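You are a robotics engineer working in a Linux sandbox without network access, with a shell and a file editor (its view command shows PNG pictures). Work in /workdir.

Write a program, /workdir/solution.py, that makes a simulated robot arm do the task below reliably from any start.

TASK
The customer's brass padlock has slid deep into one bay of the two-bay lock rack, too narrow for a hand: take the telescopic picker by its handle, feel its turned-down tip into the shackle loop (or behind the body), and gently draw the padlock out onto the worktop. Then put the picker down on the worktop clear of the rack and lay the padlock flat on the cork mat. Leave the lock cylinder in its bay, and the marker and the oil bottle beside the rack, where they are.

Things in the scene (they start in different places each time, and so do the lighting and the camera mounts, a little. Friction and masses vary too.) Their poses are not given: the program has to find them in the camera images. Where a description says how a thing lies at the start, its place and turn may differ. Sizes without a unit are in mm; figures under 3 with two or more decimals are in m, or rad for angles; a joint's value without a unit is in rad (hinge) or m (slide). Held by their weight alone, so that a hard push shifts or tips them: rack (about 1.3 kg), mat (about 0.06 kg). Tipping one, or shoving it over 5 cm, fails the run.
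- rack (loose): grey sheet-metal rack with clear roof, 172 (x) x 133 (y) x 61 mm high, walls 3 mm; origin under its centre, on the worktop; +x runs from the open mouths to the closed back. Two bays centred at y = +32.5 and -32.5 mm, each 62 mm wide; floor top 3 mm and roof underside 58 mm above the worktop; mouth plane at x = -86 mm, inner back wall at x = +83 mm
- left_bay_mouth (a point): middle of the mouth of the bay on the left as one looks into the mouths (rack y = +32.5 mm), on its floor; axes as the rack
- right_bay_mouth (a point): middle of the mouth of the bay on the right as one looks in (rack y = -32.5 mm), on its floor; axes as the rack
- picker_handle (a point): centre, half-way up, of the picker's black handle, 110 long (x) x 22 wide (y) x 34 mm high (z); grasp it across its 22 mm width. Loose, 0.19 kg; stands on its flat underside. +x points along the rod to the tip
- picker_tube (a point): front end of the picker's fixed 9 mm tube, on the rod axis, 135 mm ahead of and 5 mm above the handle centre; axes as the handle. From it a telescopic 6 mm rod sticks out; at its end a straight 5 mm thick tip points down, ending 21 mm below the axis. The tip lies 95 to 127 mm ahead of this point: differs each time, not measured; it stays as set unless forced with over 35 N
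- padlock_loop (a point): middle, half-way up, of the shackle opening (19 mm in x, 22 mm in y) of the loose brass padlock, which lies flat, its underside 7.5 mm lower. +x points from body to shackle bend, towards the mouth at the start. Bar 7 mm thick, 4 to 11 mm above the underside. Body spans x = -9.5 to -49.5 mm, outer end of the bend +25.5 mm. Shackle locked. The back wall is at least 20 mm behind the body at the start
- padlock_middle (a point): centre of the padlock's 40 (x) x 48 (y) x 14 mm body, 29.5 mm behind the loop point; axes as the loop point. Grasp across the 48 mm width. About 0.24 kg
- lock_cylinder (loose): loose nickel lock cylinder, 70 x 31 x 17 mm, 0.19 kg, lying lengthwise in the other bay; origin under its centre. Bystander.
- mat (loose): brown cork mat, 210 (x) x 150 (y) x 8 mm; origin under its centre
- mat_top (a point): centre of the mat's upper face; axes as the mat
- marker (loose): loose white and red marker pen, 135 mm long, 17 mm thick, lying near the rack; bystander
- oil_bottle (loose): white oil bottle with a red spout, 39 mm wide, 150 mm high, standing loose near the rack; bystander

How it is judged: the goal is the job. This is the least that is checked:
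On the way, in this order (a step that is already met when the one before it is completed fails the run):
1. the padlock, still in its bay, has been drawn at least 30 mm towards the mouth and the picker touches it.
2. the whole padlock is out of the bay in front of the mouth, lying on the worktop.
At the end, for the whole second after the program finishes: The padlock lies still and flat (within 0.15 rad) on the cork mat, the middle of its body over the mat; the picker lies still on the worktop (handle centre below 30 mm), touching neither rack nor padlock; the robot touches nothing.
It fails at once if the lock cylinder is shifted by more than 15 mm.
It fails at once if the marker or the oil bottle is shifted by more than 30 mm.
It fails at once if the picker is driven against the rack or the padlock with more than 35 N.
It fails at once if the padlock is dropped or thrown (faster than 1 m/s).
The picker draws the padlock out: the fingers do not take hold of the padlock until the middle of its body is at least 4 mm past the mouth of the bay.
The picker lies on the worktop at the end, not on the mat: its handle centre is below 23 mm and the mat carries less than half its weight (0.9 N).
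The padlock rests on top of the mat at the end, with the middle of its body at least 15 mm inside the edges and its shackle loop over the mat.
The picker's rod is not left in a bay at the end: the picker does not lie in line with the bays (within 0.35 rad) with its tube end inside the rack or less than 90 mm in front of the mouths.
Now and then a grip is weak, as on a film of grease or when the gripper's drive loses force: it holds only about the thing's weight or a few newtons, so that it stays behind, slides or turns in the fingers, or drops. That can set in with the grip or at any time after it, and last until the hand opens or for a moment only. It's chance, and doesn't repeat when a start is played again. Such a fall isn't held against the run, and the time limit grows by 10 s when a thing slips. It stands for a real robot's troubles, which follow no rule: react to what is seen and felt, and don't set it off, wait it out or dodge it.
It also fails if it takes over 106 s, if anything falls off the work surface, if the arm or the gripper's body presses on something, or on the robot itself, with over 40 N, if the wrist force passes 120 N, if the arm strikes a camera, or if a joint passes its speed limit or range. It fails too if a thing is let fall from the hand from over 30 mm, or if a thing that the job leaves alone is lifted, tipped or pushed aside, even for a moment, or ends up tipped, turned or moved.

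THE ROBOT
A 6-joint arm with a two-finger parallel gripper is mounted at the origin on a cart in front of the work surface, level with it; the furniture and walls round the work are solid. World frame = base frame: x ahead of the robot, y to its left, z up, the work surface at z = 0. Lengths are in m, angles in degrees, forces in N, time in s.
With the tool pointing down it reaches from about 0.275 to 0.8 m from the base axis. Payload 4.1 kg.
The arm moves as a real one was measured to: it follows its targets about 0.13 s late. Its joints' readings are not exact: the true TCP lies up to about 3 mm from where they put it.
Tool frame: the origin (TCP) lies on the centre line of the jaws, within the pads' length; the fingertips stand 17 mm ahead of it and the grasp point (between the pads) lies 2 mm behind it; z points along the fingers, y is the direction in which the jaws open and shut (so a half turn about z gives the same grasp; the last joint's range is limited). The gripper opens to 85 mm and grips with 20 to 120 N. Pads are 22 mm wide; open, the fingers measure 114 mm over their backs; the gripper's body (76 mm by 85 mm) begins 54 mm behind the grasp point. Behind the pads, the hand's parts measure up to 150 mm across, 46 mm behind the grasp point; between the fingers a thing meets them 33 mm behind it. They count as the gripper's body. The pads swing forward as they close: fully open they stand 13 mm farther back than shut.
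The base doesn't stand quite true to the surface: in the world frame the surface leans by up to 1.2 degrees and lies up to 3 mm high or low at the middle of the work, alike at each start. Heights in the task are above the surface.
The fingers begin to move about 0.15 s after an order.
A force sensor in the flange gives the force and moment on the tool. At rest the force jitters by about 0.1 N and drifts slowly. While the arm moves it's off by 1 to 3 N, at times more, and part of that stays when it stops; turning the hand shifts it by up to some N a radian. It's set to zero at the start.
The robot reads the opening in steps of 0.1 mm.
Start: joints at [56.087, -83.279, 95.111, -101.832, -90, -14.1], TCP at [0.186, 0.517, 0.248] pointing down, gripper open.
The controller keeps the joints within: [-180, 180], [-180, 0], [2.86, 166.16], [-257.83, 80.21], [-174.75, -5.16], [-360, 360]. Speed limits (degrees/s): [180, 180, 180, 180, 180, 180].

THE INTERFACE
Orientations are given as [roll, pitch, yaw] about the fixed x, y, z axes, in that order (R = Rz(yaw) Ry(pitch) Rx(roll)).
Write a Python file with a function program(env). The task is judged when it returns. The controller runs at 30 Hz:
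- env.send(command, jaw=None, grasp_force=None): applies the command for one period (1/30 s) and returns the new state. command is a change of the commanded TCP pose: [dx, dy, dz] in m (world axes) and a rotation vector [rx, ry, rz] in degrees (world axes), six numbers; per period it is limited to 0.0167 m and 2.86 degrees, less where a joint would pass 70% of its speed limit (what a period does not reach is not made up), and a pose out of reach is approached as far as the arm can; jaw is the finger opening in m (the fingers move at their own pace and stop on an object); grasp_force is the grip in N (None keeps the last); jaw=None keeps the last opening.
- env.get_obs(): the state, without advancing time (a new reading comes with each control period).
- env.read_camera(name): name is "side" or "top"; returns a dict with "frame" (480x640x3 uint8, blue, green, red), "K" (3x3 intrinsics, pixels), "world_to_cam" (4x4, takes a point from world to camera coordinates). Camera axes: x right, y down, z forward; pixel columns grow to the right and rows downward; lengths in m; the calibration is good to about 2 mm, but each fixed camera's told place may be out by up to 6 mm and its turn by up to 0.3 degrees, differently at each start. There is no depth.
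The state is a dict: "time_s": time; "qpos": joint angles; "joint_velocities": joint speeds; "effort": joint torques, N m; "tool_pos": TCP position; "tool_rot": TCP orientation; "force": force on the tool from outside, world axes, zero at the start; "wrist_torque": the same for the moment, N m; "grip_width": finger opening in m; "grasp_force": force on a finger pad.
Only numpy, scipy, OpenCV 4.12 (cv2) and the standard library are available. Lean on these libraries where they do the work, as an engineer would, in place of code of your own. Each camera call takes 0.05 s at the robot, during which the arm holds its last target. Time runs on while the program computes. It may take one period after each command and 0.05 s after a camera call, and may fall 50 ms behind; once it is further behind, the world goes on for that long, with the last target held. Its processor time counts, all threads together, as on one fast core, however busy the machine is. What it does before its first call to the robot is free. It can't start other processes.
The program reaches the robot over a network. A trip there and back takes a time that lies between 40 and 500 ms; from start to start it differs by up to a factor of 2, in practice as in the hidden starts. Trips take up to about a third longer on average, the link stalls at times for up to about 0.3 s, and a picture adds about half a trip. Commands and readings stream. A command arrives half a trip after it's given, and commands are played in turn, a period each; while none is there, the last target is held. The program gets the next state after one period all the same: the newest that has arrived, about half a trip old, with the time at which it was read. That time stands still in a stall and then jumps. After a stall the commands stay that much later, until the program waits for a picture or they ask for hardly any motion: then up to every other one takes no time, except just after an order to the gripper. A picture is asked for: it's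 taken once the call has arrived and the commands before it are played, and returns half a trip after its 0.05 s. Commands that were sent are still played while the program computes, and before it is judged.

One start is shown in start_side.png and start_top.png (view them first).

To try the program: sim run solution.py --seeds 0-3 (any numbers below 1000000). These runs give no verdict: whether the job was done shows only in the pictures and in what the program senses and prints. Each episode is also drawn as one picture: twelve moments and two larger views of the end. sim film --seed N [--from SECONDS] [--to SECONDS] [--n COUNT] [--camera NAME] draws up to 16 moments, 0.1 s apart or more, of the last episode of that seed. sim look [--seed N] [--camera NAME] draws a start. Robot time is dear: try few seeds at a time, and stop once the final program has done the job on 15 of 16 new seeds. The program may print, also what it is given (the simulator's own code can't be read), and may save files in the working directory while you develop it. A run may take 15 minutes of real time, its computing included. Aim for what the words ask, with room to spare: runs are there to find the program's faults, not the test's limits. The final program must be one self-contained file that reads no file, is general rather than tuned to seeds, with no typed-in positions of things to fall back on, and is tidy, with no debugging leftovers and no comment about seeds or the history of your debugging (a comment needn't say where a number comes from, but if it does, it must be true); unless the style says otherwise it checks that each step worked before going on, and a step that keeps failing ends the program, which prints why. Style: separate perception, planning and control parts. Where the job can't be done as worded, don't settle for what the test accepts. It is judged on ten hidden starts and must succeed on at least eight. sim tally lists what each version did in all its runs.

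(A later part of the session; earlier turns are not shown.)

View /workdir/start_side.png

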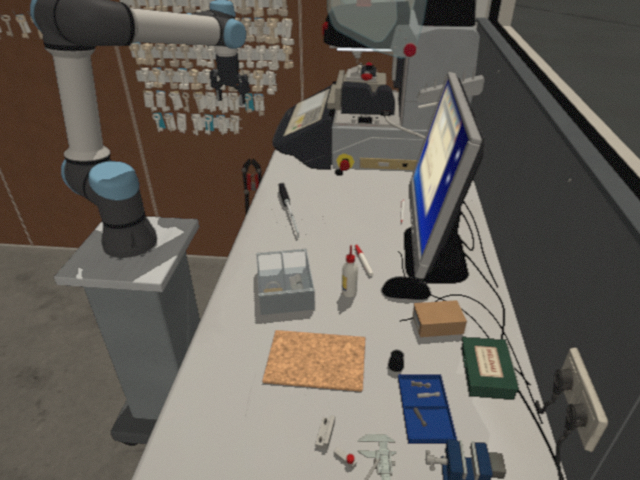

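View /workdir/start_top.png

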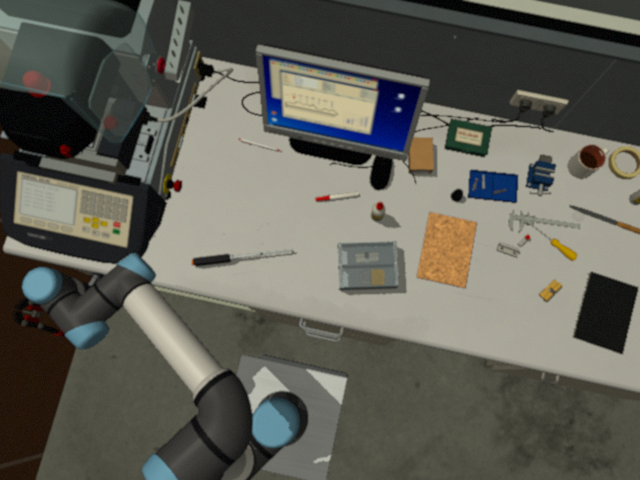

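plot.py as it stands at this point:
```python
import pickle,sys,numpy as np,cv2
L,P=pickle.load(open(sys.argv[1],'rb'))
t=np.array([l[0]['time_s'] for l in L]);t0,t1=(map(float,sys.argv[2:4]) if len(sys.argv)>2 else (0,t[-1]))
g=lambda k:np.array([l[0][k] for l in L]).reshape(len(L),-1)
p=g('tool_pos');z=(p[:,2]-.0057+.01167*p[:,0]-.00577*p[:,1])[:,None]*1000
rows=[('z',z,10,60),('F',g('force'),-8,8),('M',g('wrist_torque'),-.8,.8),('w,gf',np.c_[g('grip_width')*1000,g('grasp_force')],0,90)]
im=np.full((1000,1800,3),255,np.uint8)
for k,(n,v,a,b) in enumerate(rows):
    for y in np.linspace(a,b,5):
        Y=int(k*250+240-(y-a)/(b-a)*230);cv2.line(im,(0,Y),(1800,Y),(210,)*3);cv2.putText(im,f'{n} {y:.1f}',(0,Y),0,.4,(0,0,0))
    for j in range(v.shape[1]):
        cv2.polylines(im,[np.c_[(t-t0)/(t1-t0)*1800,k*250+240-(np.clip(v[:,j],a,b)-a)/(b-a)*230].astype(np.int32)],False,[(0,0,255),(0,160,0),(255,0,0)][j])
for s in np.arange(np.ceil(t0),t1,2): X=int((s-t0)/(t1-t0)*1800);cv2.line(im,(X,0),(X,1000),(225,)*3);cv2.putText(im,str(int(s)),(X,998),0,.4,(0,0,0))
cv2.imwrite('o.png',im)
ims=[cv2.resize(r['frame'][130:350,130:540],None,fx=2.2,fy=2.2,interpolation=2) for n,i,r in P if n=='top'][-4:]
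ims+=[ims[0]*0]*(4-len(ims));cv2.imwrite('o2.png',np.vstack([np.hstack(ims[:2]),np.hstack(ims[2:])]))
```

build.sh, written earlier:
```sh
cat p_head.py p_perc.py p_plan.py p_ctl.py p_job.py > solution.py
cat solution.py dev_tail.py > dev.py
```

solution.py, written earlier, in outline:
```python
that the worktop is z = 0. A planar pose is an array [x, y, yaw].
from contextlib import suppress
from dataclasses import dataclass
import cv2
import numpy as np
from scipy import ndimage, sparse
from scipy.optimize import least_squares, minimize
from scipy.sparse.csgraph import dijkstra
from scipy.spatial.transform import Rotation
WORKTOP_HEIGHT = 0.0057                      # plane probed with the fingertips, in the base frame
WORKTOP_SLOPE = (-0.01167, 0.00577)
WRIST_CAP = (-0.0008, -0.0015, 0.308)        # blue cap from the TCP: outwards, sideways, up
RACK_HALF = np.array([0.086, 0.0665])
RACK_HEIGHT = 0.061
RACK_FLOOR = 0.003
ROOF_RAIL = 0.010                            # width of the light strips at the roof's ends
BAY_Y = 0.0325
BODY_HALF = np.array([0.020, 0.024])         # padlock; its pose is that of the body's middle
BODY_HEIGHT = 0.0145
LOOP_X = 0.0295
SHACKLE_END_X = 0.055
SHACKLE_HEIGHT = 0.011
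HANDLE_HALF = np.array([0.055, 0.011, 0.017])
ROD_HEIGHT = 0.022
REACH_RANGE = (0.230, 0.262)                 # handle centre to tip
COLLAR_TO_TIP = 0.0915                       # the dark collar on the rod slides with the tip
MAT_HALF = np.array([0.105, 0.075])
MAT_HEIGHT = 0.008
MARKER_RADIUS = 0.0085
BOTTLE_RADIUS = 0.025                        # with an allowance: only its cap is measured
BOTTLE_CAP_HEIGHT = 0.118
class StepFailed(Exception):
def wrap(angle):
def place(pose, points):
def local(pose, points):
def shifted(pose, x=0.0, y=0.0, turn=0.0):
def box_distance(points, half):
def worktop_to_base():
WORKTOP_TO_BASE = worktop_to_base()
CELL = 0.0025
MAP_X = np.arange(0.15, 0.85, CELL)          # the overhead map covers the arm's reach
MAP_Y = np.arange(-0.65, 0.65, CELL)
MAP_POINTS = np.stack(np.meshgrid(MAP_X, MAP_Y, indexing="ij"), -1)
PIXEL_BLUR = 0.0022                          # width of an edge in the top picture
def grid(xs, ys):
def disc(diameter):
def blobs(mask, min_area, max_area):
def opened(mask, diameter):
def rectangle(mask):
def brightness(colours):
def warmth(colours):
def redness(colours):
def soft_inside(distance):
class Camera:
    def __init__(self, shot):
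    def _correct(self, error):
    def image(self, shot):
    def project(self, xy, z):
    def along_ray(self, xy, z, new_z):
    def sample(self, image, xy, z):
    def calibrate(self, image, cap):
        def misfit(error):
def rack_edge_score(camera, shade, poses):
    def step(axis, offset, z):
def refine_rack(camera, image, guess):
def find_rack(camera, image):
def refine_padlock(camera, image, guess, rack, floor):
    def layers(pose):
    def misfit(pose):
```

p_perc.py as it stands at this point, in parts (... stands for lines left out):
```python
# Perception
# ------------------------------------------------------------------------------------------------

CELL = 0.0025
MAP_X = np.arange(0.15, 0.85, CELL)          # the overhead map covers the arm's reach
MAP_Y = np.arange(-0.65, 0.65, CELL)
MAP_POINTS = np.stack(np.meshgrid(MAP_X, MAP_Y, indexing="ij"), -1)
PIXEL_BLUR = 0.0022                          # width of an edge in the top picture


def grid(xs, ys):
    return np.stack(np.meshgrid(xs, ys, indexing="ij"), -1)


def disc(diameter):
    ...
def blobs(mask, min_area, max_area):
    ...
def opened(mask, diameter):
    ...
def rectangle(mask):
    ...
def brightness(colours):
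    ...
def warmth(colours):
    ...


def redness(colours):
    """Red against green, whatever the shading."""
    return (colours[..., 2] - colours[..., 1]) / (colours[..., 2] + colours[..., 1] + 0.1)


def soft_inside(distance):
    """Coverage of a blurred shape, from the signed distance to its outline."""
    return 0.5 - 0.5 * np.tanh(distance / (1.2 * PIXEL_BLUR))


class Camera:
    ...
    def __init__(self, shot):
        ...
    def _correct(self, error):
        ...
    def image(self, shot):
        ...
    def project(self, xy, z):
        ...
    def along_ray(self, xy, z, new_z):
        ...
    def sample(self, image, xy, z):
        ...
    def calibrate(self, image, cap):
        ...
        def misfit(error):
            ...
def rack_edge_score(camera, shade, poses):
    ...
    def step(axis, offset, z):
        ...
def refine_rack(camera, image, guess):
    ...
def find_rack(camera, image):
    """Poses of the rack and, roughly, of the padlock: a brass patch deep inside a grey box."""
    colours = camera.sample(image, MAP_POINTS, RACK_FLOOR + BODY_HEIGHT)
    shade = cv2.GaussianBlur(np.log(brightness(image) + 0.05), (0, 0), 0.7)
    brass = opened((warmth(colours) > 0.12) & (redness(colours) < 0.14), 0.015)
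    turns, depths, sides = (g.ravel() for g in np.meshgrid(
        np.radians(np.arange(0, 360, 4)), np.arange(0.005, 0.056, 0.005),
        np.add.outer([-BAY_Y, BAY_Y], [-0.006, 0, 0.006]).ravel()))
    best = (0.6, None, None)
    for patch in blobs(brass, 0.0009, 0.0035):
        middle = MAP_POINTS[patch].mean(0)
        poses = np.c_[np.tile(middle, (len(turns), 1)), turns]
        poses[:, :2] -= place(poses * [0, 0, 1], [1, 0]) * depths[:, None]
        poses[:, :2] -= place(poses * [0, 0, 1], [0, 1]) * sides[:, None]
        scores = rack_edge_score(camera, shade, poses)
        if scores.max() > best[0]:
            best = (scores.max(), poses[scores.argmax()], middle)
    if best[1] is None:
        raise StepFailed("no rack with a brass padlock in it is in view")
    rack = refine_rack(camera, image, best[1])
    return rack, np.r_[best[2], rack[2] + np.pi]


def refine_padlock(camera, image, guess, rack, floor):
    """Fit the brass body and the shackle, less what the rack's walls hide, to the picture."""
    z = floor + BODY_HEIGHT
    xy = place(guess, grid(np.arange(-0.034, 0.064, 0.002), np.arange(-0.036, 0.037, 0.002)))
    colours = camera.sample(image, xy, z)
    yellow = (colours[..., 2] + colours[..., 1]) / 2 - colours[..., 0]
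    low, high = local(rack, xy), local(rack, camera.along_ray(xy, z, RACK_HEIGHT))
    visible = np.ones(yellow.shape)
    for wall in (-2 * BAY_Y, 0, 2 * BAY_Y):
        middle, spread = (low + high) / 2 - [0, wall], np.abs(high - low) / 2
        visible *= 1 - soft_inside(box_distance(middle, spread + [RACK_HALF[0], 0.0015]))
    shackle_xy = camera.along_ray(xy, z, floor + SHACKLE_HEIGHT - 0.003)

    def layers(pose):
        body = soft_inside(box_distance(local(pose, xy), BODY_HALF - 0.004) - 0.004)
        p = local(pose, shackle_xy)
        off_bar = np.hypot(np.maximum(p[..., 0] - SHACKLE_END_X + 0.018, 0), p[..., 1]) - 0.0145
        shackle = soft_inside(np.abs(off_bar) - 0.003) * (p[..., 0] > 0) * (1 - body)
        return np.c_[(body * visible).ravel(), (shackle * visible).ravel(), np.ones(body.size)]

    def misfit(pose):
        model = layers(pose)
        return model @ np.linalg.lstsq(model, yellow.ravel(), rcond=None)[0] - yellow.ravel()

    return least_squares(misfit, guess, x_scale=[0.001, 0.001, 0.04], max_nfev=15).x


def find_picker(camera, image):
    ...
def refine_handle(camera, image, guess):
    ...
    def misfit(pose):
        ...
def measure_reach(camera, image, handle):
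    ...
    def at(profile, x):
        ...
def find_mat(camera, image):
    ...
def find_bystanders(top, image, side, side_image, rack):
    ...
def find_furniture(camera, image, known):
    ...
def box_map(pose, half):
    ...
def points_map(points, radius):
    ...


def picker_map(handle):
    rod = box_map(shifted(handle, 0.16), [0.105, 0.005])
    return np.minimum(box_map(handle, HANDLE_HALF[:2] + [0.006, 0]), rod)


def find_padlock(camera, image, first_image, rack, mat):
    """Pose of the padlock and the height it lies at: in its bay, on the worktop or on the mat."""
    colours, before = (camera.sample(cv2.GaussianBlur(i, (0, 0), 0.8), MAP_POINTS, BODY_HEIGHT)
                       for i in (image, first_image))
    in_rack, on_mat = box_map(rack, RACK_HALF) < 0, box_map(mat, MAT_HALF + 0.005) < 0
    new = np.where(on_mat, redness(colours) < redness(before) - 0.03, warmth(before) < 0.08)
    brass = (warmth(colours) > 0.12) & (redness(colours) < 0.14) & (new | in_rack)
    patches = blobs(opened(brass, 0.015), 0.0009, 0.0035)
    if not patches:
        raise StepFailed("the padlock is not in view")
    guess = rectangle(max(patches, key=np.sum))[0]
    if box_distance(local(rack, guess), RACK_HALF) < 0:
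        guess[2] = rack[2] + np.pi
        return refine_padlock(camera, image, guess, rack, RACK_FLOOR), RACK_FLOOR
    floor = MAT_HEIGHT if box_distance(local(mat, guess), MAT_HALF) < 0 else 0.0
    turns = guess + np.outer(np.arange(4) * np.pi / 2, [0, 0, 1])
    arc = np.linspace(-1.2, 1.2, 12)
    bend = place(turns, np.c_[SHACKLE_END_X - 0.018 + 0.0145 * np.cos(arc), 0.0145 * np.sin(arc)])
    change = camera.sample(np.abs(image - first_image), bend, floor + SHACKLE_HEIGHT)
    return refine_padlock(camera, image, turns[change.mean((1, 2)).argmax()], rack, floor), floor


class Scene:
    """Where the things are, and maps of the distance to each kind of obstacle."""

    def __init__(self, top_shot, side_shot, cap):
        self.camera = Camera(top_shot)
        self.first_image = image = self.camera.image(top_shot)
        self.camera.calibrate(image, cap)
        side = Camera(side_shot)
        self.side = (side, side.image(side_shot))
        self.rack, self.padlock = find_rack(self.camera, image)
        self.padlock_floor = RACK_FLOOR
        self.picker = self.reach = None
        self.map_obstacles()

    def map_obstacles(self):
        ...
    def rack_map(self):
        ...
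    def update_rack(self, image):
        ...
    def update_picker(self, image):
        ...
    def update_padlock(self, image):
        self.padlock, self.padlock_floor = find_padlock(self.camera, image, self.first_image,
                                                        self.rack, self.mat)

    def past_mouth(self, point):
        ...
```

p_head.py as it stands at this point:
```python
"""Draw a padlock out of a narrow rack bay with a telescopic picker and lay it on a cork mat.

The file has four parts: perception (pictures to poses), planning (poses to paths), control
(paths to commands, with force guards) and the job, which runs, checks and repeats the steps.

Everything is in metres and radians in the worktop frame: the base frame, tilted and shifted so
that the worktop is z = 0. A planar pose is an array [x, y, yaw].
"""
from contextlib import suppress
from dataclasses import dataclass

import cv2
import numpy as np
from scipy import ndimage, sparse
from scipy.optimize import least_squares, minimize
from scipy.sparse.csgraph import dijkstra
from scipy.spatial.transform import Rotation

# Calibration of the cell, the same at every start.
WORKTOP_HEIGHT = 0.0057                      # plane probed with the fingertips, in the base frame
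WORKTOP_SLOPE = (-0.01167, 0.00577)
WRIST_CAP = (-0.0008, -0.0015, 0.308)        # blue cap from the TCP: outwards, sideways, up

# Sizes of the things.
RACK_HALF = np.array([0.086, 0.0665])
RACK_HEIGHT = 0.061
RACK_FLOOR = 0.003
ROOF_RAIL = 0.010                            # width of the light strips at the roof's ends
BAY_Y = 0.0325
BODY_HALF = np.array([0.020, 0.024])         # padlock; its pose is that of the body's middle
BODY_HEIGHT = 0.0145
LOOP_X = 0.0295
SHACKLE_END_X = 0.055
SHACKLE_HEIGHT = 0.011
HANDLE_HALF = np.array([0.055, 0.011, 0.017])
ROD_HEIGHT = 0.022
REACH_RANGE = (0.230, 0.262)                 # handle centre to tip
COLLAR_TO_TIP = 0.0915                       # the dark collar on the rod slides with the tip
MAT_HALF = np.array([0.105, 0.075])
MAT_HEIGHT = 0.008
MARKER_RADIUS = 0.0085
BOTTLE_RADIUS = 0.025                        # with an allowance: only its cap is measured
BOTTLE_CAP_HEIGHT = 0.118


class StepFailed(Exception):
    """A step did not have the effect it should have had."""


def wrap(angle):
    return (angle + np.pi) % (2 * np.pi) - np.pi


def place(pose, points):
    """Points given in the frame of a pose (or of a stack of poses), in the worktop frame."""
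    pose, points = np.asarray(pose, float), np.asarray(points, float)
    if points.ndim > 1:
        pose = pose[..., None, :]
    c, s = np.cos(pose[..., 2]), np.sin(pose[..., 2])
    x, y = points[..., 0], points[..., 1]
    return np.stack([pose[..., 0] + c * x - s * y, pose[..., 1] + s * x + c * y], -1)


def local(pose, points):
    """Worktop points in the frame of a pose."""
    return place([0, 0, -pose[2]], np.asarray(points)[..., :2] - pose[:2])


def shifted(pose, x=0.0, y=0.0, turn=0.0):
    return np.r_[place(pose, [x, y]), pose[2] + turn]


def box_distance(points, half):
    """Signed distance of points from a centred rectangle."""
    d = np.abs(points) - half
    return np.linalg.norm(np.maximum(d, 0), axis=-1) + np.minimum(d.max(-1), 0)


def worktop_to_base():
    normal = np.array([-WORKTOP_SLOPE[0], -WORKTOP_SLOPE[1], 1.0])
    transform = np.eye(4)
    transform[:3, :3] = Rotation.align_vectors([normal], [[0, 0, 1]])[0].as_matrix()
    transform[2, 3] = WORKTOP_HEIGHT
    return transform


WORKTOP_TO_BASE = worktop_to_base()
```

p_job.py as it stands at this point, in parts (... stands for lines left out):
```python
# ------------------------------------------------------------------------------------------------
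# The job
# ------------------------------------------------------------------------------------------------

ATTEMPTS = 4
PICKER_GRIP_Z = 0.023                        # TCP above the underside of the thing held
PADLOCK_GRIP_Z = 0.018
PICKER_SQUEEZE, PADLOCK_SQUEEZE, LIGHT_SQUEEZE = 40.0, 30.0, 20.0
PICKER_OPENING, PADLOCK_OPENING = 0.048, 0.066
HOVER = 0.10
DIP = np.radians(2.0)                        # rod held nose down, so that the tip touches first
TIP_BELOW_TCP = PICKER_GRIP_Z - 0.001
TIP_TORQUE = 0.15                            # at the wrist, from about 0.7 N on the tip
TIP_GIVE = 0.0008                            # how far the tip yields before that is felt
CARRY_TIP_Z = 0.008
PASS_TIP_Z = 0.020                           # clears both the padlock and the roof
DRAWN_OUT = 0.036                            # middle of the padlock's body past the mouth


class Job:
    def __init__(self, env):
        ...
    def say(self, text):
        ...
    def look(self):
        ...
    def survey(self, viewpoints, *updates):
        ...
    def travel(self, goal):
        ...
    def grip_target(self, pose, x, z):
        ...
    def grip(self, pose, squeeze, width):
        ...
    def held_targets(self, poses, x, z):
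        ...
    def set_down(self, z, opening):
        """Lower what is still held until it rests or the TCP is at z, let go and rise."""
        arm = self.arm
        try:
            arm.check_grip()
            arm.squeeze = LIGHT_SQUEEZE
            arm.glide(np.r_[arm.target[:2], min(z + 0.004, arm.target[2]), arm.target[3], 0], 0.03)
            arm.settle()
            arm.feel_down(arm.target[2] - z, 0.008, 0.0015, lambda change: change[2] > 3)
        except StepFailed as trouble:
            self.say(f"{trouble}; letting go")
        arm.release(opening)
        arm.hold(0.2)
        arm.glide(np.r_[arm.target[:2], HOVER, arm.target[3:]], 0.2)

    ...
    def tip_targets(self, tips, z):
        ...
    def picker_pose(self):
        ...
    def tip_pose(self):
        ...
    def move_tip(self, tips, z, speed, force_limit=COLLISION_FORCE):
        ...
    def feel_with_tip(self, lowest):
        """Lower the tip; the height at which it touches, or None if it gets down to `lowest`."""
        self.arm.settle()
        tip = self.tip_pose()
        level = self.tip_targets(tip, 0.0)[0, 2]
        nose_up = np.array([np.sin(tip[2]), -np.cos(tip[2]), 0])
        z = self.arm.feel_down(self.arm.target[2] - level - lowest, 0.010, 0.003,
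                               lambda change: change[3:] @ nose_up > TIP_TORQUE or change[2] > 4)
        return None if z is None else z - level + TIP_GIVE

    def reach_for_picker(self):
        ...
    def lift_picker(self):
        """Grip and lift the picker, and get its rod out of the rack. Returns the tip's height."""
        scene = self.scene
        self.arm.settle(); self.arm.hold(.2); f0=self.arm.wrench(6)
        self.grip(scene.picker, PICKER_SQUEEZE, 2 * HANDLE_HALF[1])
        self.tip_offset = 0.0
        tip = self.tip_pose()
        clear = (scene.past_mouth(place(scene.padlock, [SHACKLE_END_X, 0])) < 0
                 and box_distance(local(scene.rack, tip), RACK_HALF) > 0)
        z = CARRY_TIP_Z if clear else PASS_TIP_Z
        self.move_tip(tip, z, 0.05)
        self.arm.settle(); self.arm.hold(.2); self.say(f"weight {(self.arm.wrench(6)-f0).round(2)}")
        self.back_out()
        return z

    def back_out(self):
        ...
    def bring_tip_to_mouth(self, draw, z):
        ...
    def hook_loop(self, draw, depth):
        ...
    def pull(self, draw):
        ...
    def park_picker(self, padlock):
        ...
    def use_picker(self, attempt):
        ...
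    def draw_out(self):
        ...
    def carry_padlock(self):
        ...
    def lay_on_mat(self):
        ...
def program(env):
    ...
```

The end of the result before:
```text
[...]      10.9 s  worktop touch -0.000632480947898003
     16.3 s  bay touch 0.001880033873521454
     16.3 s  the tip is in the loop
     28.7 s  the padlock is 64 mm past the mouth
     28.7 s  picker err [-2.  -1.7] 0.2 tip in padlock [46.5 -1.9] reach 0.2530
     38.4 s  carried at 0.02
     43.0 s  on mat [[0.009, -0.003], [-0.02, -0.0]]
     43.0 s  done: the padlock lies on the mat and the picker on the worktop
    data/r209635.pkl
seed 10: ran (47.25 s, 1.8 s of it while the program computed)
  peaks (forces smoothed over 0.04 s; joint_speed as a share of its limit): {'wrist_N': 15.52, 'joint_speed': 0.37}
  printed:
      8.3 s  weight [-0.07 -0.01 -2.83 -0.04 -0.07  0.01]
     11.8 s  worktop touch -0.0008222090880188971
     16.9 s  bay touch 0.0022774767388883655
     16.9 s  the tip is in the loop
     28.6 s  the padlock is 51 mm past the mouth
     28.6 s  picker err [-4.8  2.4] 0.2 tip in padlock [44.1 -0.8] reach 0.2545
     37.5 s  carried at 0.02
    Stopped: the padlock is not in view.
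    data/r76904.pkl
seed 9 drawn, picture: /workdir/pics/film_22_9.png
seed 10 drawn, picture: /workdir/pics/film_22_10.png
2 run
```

```bash
cd /workdir; python3 plot.py data/r76904.pkl
```

View /workdir/o2.png

View /workdir/o.png

View /workdir/pics/film_22_10.png

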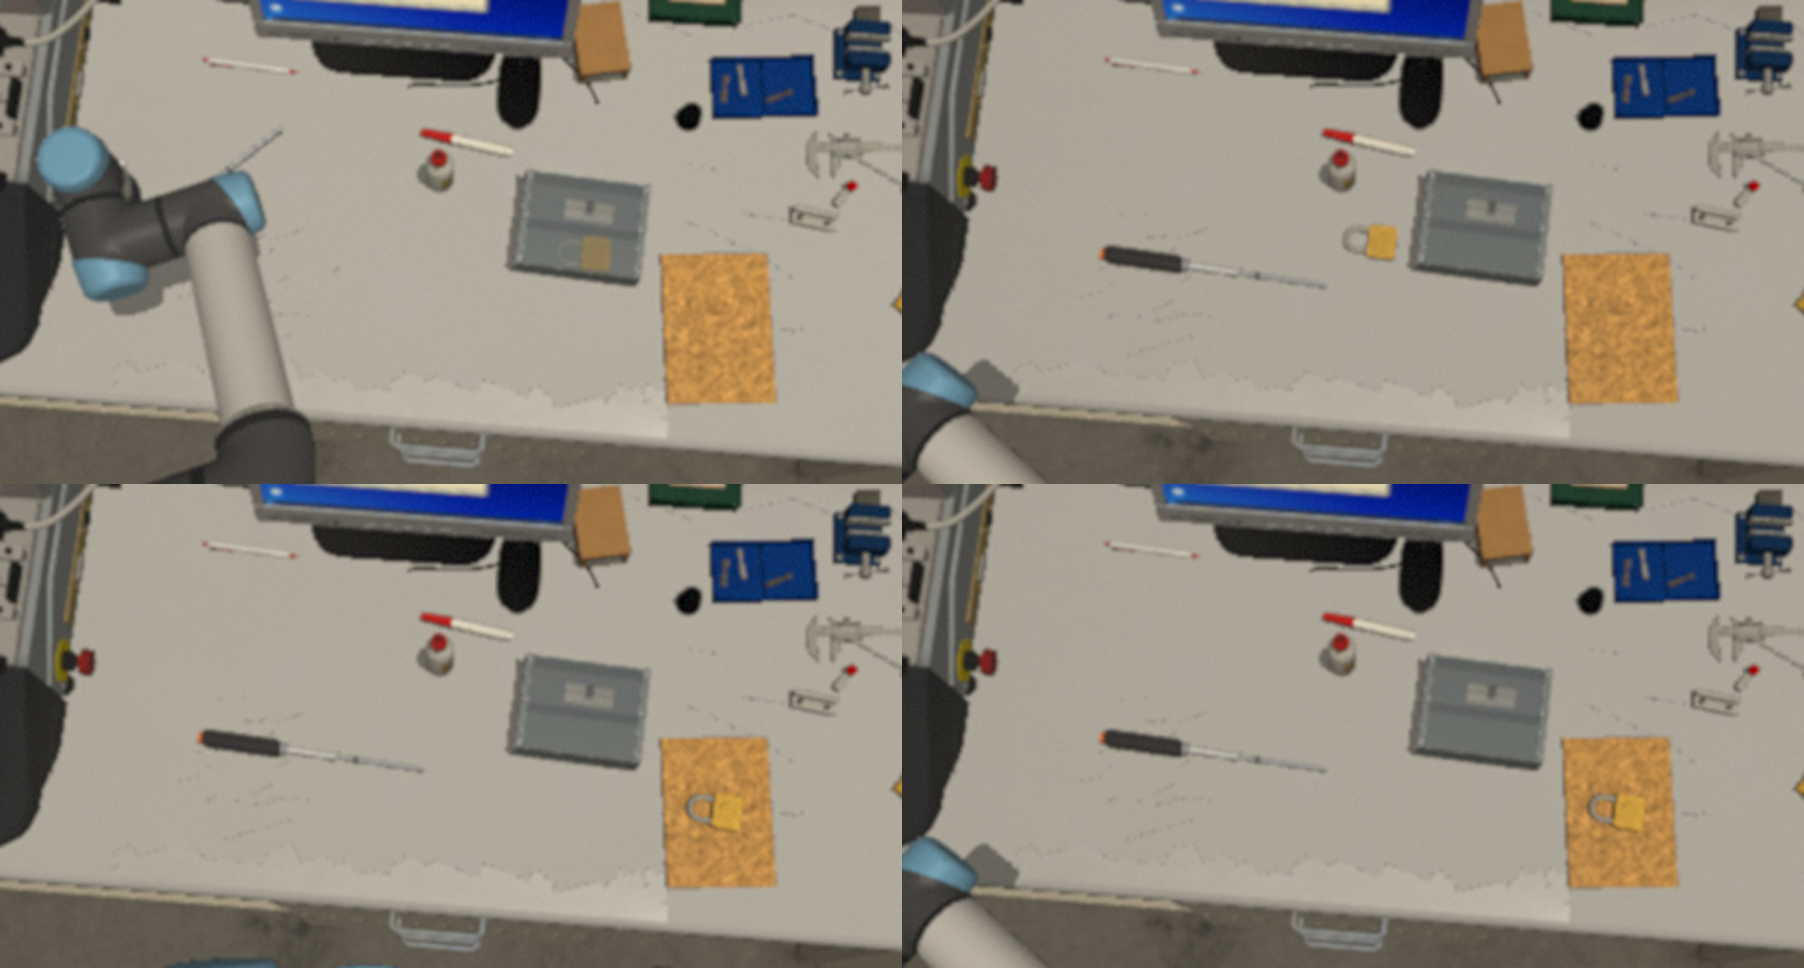

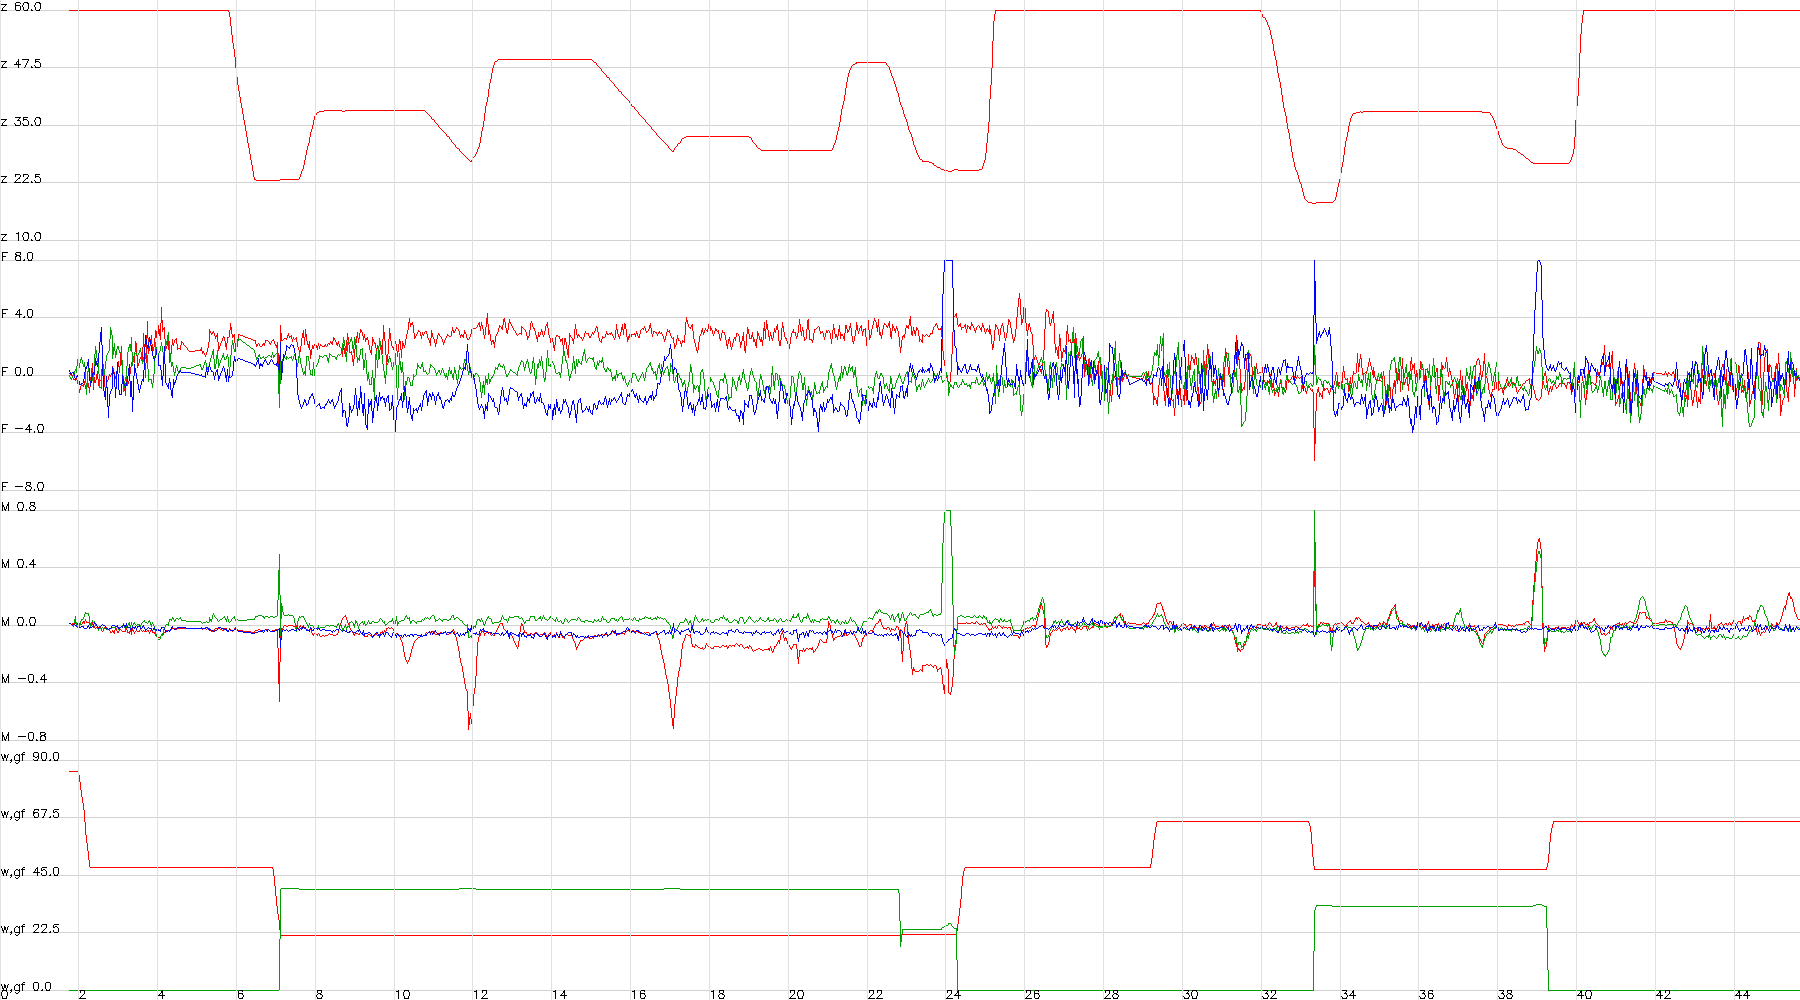

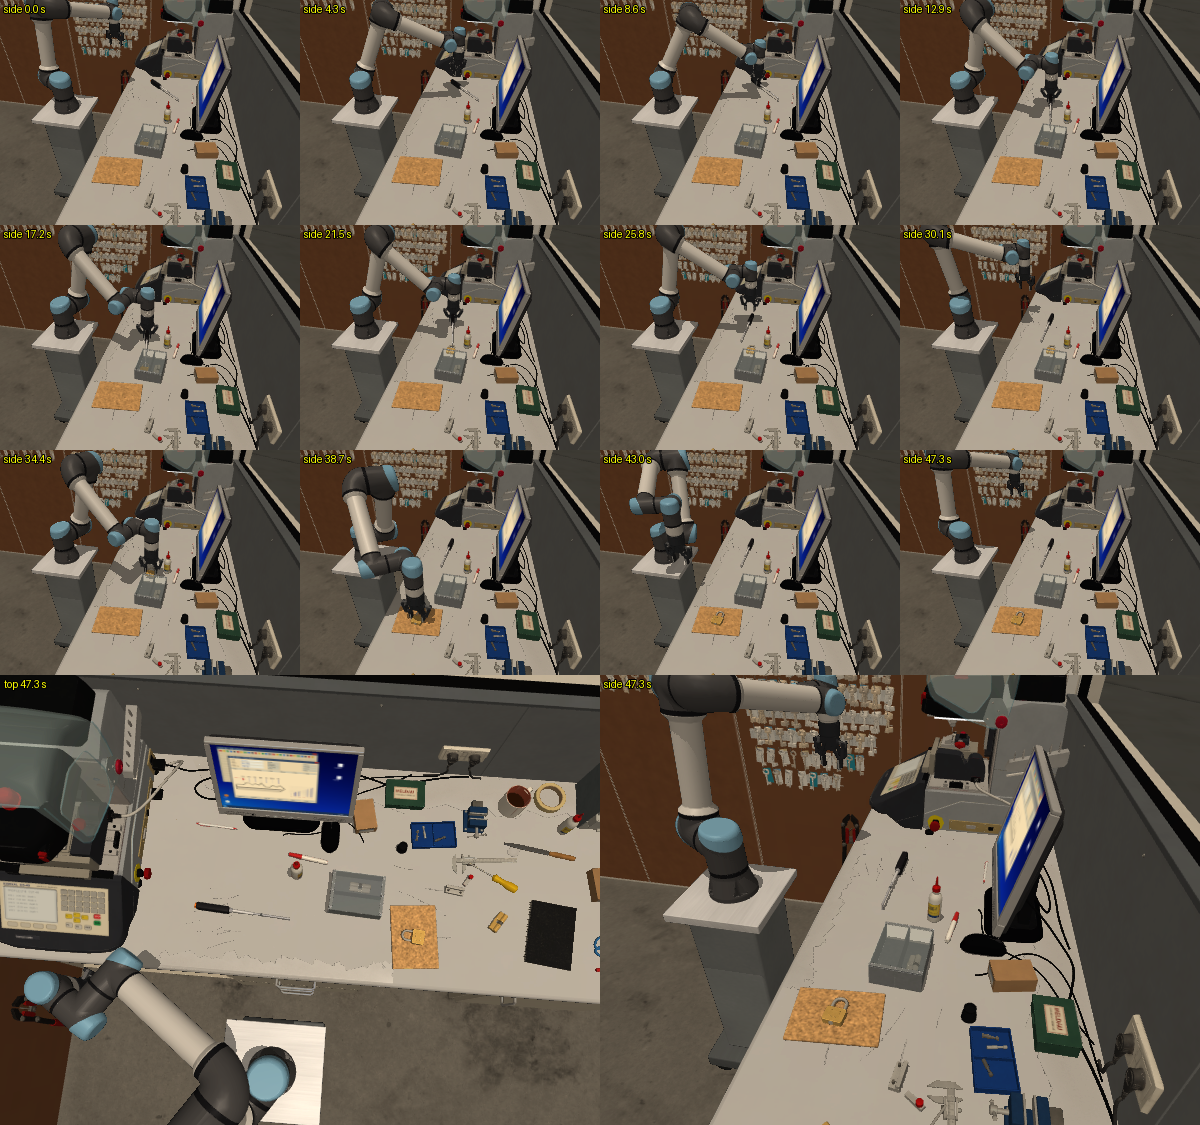

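```bash
cd /workdir; cat > t5.py <<'E'
from solution import *
import pickle,glob
R=[]
for f in sorted(glob.glob('data/r*.pkl')):
    L,P=pickle.load(open(f,'rb'));T=[r for n,i,r in P if n=='top']
    cam=Camera(T[0]);i0=cam.image(T[0]);i1=cam.image(T[-1]);mat=find_mat(cam,i0);rack,pl=find_rack(cam,i0)
    g=place(mat,grid(np.arange(-.12,.12,.001),np.arange(-.09,.09,.001)))
    c=cam.sample(cv2.GaussianBlur(i1,(0,0),.8),g,.01);hue=(c[...,2]-c[...,1])/(np.abs(c[...,2]-c[...,0])+.03)
    b=cam.sample(cv2.GaussianBlur(i0,(0,0),.8),g,.01)[30:-30,30:-30];hb=(b[...,2]-b[...,1])/(np.abs(b[...,2]-b[...,0])+.03)
    p=cam.sample(i0,place(pl,grid([-.005,0,.005],[-.005,0,.005])),.017).mean((0,1))
    print(f,np.percentile(hb,[1,50,99]).round(2),np.percentile(redness(b),[1,50,99]).round(2),'inrack',warmth(p).round(2),redness(p).round(2),((p[2]-p[1])/(p[2]-p[0]+.03)).round(2), 'min hue',np.sort(hue[warmth(c)>.25])[[300,800]].round(2))
    R.append(np.vstack([np.clip(c*180,0,255),np.repeat(np.clip(hue*400,0,255)[...,None],3,2),np.repeat(np.clip(redness(c)*1000,0,255)[...,None],3,2)]).astype(np.uint8))
cv2.imwrite('o.png',cv2.resize(np.hstack(R),None,fx=1.5,fy=1.5))
E
python3 t5.py
```

View /workdir/o.png

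```text
data/r127261.pkl [0.25 0.36 0.43] [0.07 0.11 0.14] inrack 0.2 0.06 0.31 min hue [0.14 0.15]
data/r160382.pkl [0.45 0.46 0.47] [0.14 0.15 0.15] inrack 0.17 0.04 0.24 min hue [0.3  0.31]
data/r209635.pkl [0.39 0.44 0.45] [0.12 0.14 0.15] inrack 0.21 0.06 0.3 min hue [0.14 0.16]
data/r210812.pkl [0.42 0.43 0.44] [0.12 0.13 0.13] inrack 0.2 0.06 0.31 min hue [0.13 0.15]
data/r76904.pkl [0.41 0.42 0.43] [0.13 0.13 0.14] inrack 0.18 0.05 0.26 min hue [0.31 0.31]
```

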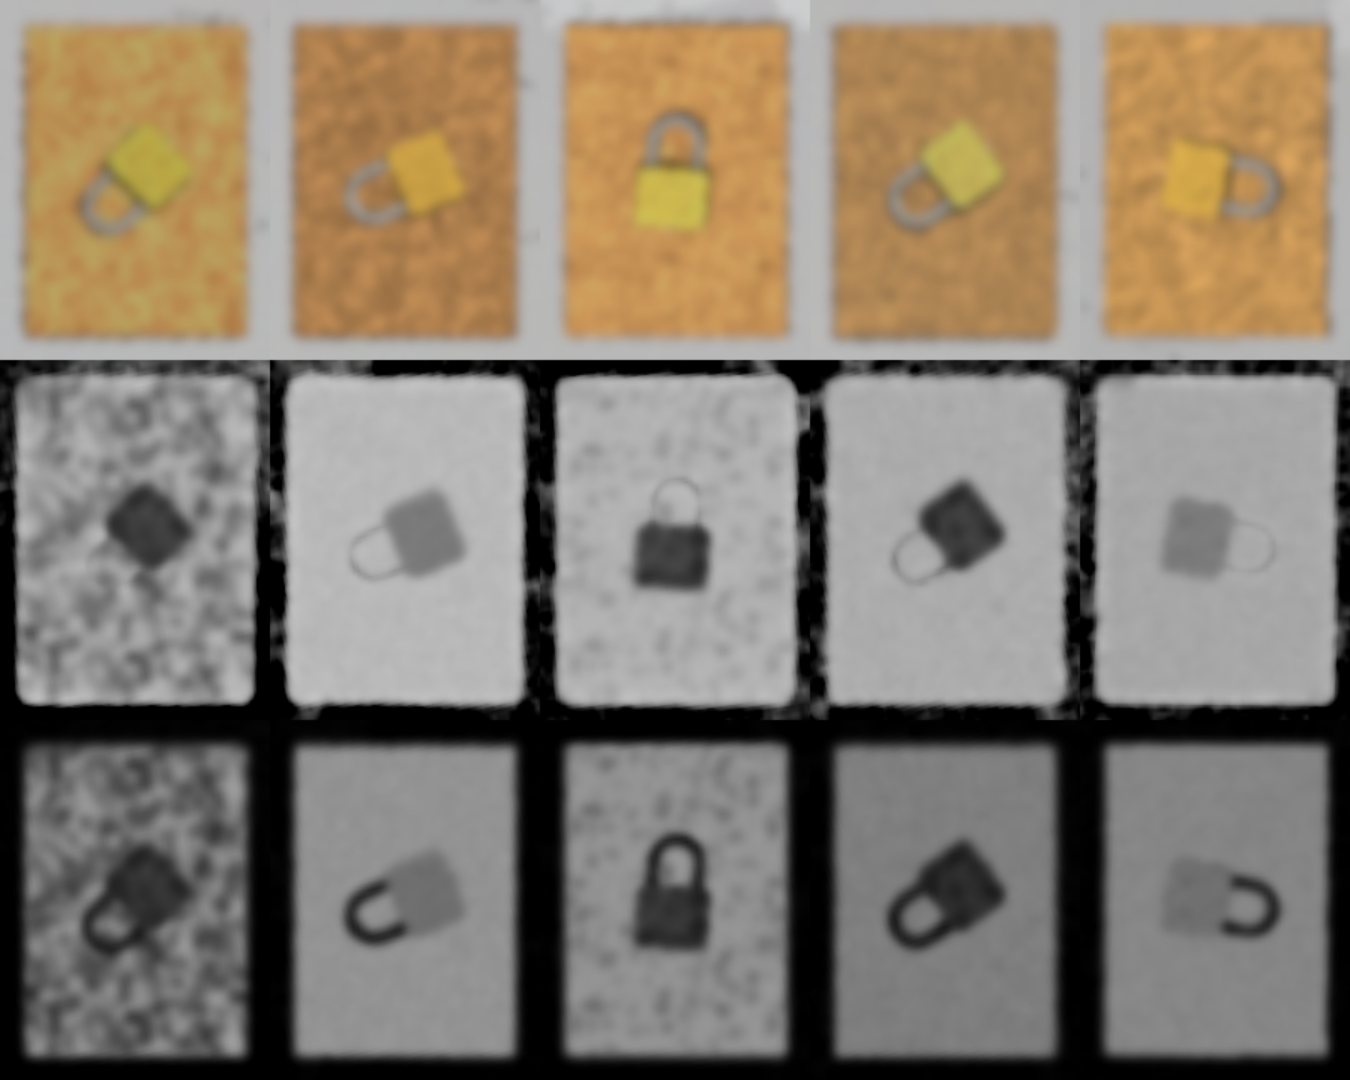

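```bash
cd /workdir; cat > sub.py <<'E'
def sub(f,*pairs):
    s=open(f).read()
    for a,b in pairs:
        assert s.count(a)==1,(f,a)
        s=s.replace(a,b)
    open(f,'w').write(s)
E
python3 - <<'E'
from sub import sub
s=open('p_perc.py').read()
a=s.index('def find_padlock(');b=s.index('class Scene')
s=s[:a]+'''def find_padlock(camera, image, first_image, rack, mat):
    """Pose of the padlock's body: in its bay, on the worktop or on the mat."""
    colours, before = (camera.sample(cv2.GaussianBlur(i, (0, 0), 0.8), MAP_POINTS, BODY_HEIGHT)
                       for i in (image, first_image))
    from_mat = box_map(mat, MAT_HALF)
    new = np.where(warmth(before) > 0.15, hue(colours) < hue(before) - 0.055, True)
    patches = brass_patches(colours, new | (box_map(rack, RACK_HALF) < 0))
    if not patches:
        raise StepFailed("the padlock is not in view")
    guess = rectangle(patches[0])[0]
    if box_distance(local(rack, guess), RACK_HALF) < 0:
        guess[2] = rack[2] + np.pi
        return refine_padlock(camera, image, guess, rack, RACK_FLOOR, YELLOW)

    floor = MAT_HEIGHT if box_distance(local(mat, guess), MAT_HALF) < 0 else 0.0
    turns = guess + np.outer(np.arange(4) * np.pi / 2, [0, 0, 1])
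    arc = np.linspace(-1.2, 1.2, 12)
    bends = place(turns, np.c_[BEND_X + BEND_RADIUS * np.cos(arc), BEND_RADIUS * np.sin(arc)])
    new_detail = np.minimum(*(np.abs(i - cv2.GaussianBlur(i, (0, 0), 2)).sum(-1)
                              for i in (image, image - first_image)))
    guess = turns[camera.sample(new_detail, bends, floor + SHACKLE_HEIGHT).mean(1).argmax()]
    tint = YELLOW
    if from_mat[patches[0]].min() < 0.04:                        # a tint blind to grey and cork
        cork = np.median(hue(before)[from_mat < -0.01])
        tint = np.array([-cork, 1, cork - 1])
    return refine_padlock(camera, image, guess, rack, floor, tint)


'''+s[b:]
open('p_perc.py','w').write(s)
sub('p_perc.py',
('''def soft_inside''','''def hue(colours):
    """Of a warm colour: 0 for yellow, 1 for red. Brass is yellower than cork."""
    return (colours[..., 2] - colours[..., 1]) / (np.abs(colours[..., 2] - colours[..., 0]) + 0.03)


def brass_patches(colours, allowed=True):
    """Map regions that could be the padlock's body, the most strongly coloured first."""
    brass = opened((warmth(colours) > 0.11) & (hue(colours) < 0.42) & allowed, 0.015)
    return sorted(blobs(brass, 0.0009, 0.0035), key=lambda patch: -warmth(colours[patch]).mean())


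def soft_inside'''),
('''    brass = opened((warmth(colours) > 0.12) & (redness(colours) < 0.14), 0.015)
''',''),
('''"""Poses of the rack and, roughly, of the padlock: a brass patch deep inside a grey box."""''','''"""Pose of the rack: the box that has a brass patch deep in one of its bays."""'''),
('''    best = (0.6, None, None)
    for patch in blobs(brass, 0.0009, 0.0035):
        middle = MAP_POINTS[patch].mean(0)
        poses = np.c_[np.tile(middle, (len(turns), 1)), turns]
        poses[:, :2] -= place(poses * [0, 0, 1], [1, 0]) * depths[:, None]
        poses[:, :2] -= place(poses * [0, 0, 1], [0, 1]) * sides[:, None]
        scores = rack_edge_score(camera, shade, poses)
        if scores.max() > best[0]:
            best = (scores.max(), poses[scores.argmax()], middle)
    if best[1] is None:
        raise StepFailed("no rack with a brass padlock in it is in view")
    rack = refine_rack(camera, image, best[1])
    return rack, np.r_[best[2], rack[2] + np.pi]
''','''    offsets = (depths + 1j * sides) * np.exp(1j * turns)
    for patch in brass_patches(colours):
        x, y = MAP_POINTS[patch].mean(0)
        poses = np.c_[x - offsets.real, y - offsets.imag, turns]
        scores = rack_edge_score(camera, shade, poses)
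        if scores.max() > 0.95:
            return refine_rack(camera, image, poses[scores.argmax()])
    raise StepFailed("no rack with a brass padlock in it is in view")
'''),
('rack, floor):\n    """Fit the brass','rack, floor, tint):\n    """Fit the brass'),
('''    colours = camera.sample(image, xy, z)
    yellow = (colours[..., 2] + colours[..., 1]) / 2 - colours[..., 0]
''','''    yellow = camera.sample(image, xy, z) @ tint
'''),
('p[..., 0] - SHACKLE_END_X + 0.018, 0), p[..., 1]) - 0.0145','p[..., 0] - BEND_X, 0), p[..., 1]) - BEND_RADIUS'),
("PIXEL_BLUR = 0.0022 ","YELLOW = np.array([-1, 0.5, 0.5])            # weights of blue, green and red\nPIXEL_BLUR = 0.0022 "),
('''        self.rack, self.padlock = find_rack(self.camera, image)
        self.padlock_floor = RACK_FLOOR
        self.picker = self.reach = None
''','''        self.rack = find_rack(self.camera, image)
        self.padlock = self.picker = self.reach = None
'''),
('''        self.padlock, self.padlock_floor = find_padlock(self.camera, image, self.first_image,
                                                        self.rack, self.mat)
''','''        self.padlock = find_padlock(self.camera, image, self.first_image, self.rack, self.mat)
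'''))
sub('p_head.py',('SHACKLE_END_X = 0.055\n','BEND_X, BEND_RADIUS = 0.037, 0.0145          # centre line of the shackle\'s bend\nSHACKLE_END_X = 0.055\n'))
sub('p_job.py',
("PICKER_SQUEEZE, PADLOCK_SQUEEZE, LIGHT_SQUEEZE = 40.0, 30.0, 20.0","PICKER_SQUEEZE, PADLOCK_SQUEEZE = 40.0, 30.0"),
("            arm.squeeze = LIGHT_SQUEEZE\n",""),
("        self.arm.settle(); self.arm.hold(.2); f0=self.arm.wrench(6)\n",""),
('''        self.arm.settle(); self.arm.hold(.2); self.say(f"weight {(self.arm.wrench(6)-f0).round(2)}")\n''',""),
("TIP_TORQUE = 0.15                            # at the wrist, from about 0.7 N on the tip","TIP_TORQUE = 0.13                            # at the wrist, from about 0.6 N on the tip"),
("TIP_GIVE = 0.0008","TIP_GIVE = 0.0005"),("0.010, 0.003,","0.009, 0.0025,"))
E
sh build.sh; cat > t6.py <<'E'
from solution import *
import pickle,glob,sys
R=[]
for f in sorted(glob.glob('data/s*.pkl')):
    d=pickle.load(open(f,'rb'));cam=Camera(d['top'][0]);im=cam.image(d['top'][0]);c=cam.sample(im,MAP_POINTS,.017);rack=find_rack(cam,im)
    p=find_padlock(cam,im,im,rack,find_mat(cam,im));q=local(rack,p)
    w=lambda xy:cam.sample(im,place(rack,xy+grid([-.006,0,.006],[-.004,0,.004])),.017).mean((0,1))
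    sh=cv2.GaussianBlur(np.log(brightness(im)+.05),(0,0),.7)
    print(f,len(brass_patches(c)),q.round(4),warmth(w(q)).round(2),hue(w(q)).round(2),'cyl',warmth(w(np.array([.03,-q[1]]))).round(2),rack_edge_score(cam,sh,rack[None]+np.array([[0,0,0],[.0025,.0025,.035],[-.0025,.0025,-.035]])).round(2))
for f in sorted(glob.glob('data/r*.pkl')):
    L,P=pickle.load(open(f,'rb'));T=[r for n,i,r in P if n=='top']
    cam=Camera(T[0]);i0=cam.image(T[0]);mat=find_mat(cam,i0);rack=find_rack(cam,i0)
    for t in T[2:]:
        im=cam.image(t)
        try:p=find_padlock(cam,im,i0,rack,mat)
        except StepFailed as e: print(f,e);continue
        a=np.clip(cam.sample(im,place(p,grid(np.arange(-.05,.07,.0006),np.arange(-.05,.05,.0006))),.017)*180,0,255).astype(np.uint8);cv2.rectangle(a,(43,50),(123,117),(255,0,0));R.append(a)
R+=[R[0]*0]*(-len(R)%11)
cv2.imwrite('o.png',np.vstack([np.hstack(R[i:i+11]) for i in range(0,len(R),11)]))
E
python3 t6.py
```

View /workdir/o.png

```text
data/s0.pkl 2 [ 0.0284 -0.029 ] 0.17 0.23 cyl -0.0 [1.55 1.29 1.02]
data/s1.pkl 2 [ 0.0278 -0.0334] 0.18 0.24 cyl -0.01 [1.77 1.46 1.27]
data/s10.pkl 1 [ 0.0249 -0.0285] 0.18 0.26 cyl -0.01 [1.45 1.18 0.94]
data/s11.pkl 2 [ 0.0596 -0.0252] 0.38 0.09 cyl -0.01 [1.04 0.93 0.93]
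data/s2.pkl 1 [ 0.0216 -0.0323] 0.19 0.25 cyl -0.01 [1.65 1.41 0.94]
data/s3.pkl 1 [ 0.0331 -0.0358] 0.15 0.22 cyl -0.01 [1.68 1.35 1.24]
data/s4.pkl 1 [ 0.0355 -0.0327] 0.22 0.29 cyl -0.0 [1.81 1.52 1.22]
data/s5.pkl 1 [0.0156 0.03  ] 0.2 0.31 cyl -0.02 [1.82 1.52 1.56]
data/s6.pkl 1 [0.0395 0.0332] 0.2 0.31 cyl 0.01 [1.56 1.26 1.26]
data/s7.pkl 1 [ 0.035  -0.0317] 0.17 0.26 cyl -0.0 [2.03 1.62 1.66]
data/s8.pkl 3 [0.0358 0.0319] 0.16 0.32 cyl -0.04 [1.93 1.61 1.6 ]
data/s9.pkl 2 [ 0.0596 -0.0295] 0.41 0.08 cyl -0.04 [1.04 0.77 0.92]
```

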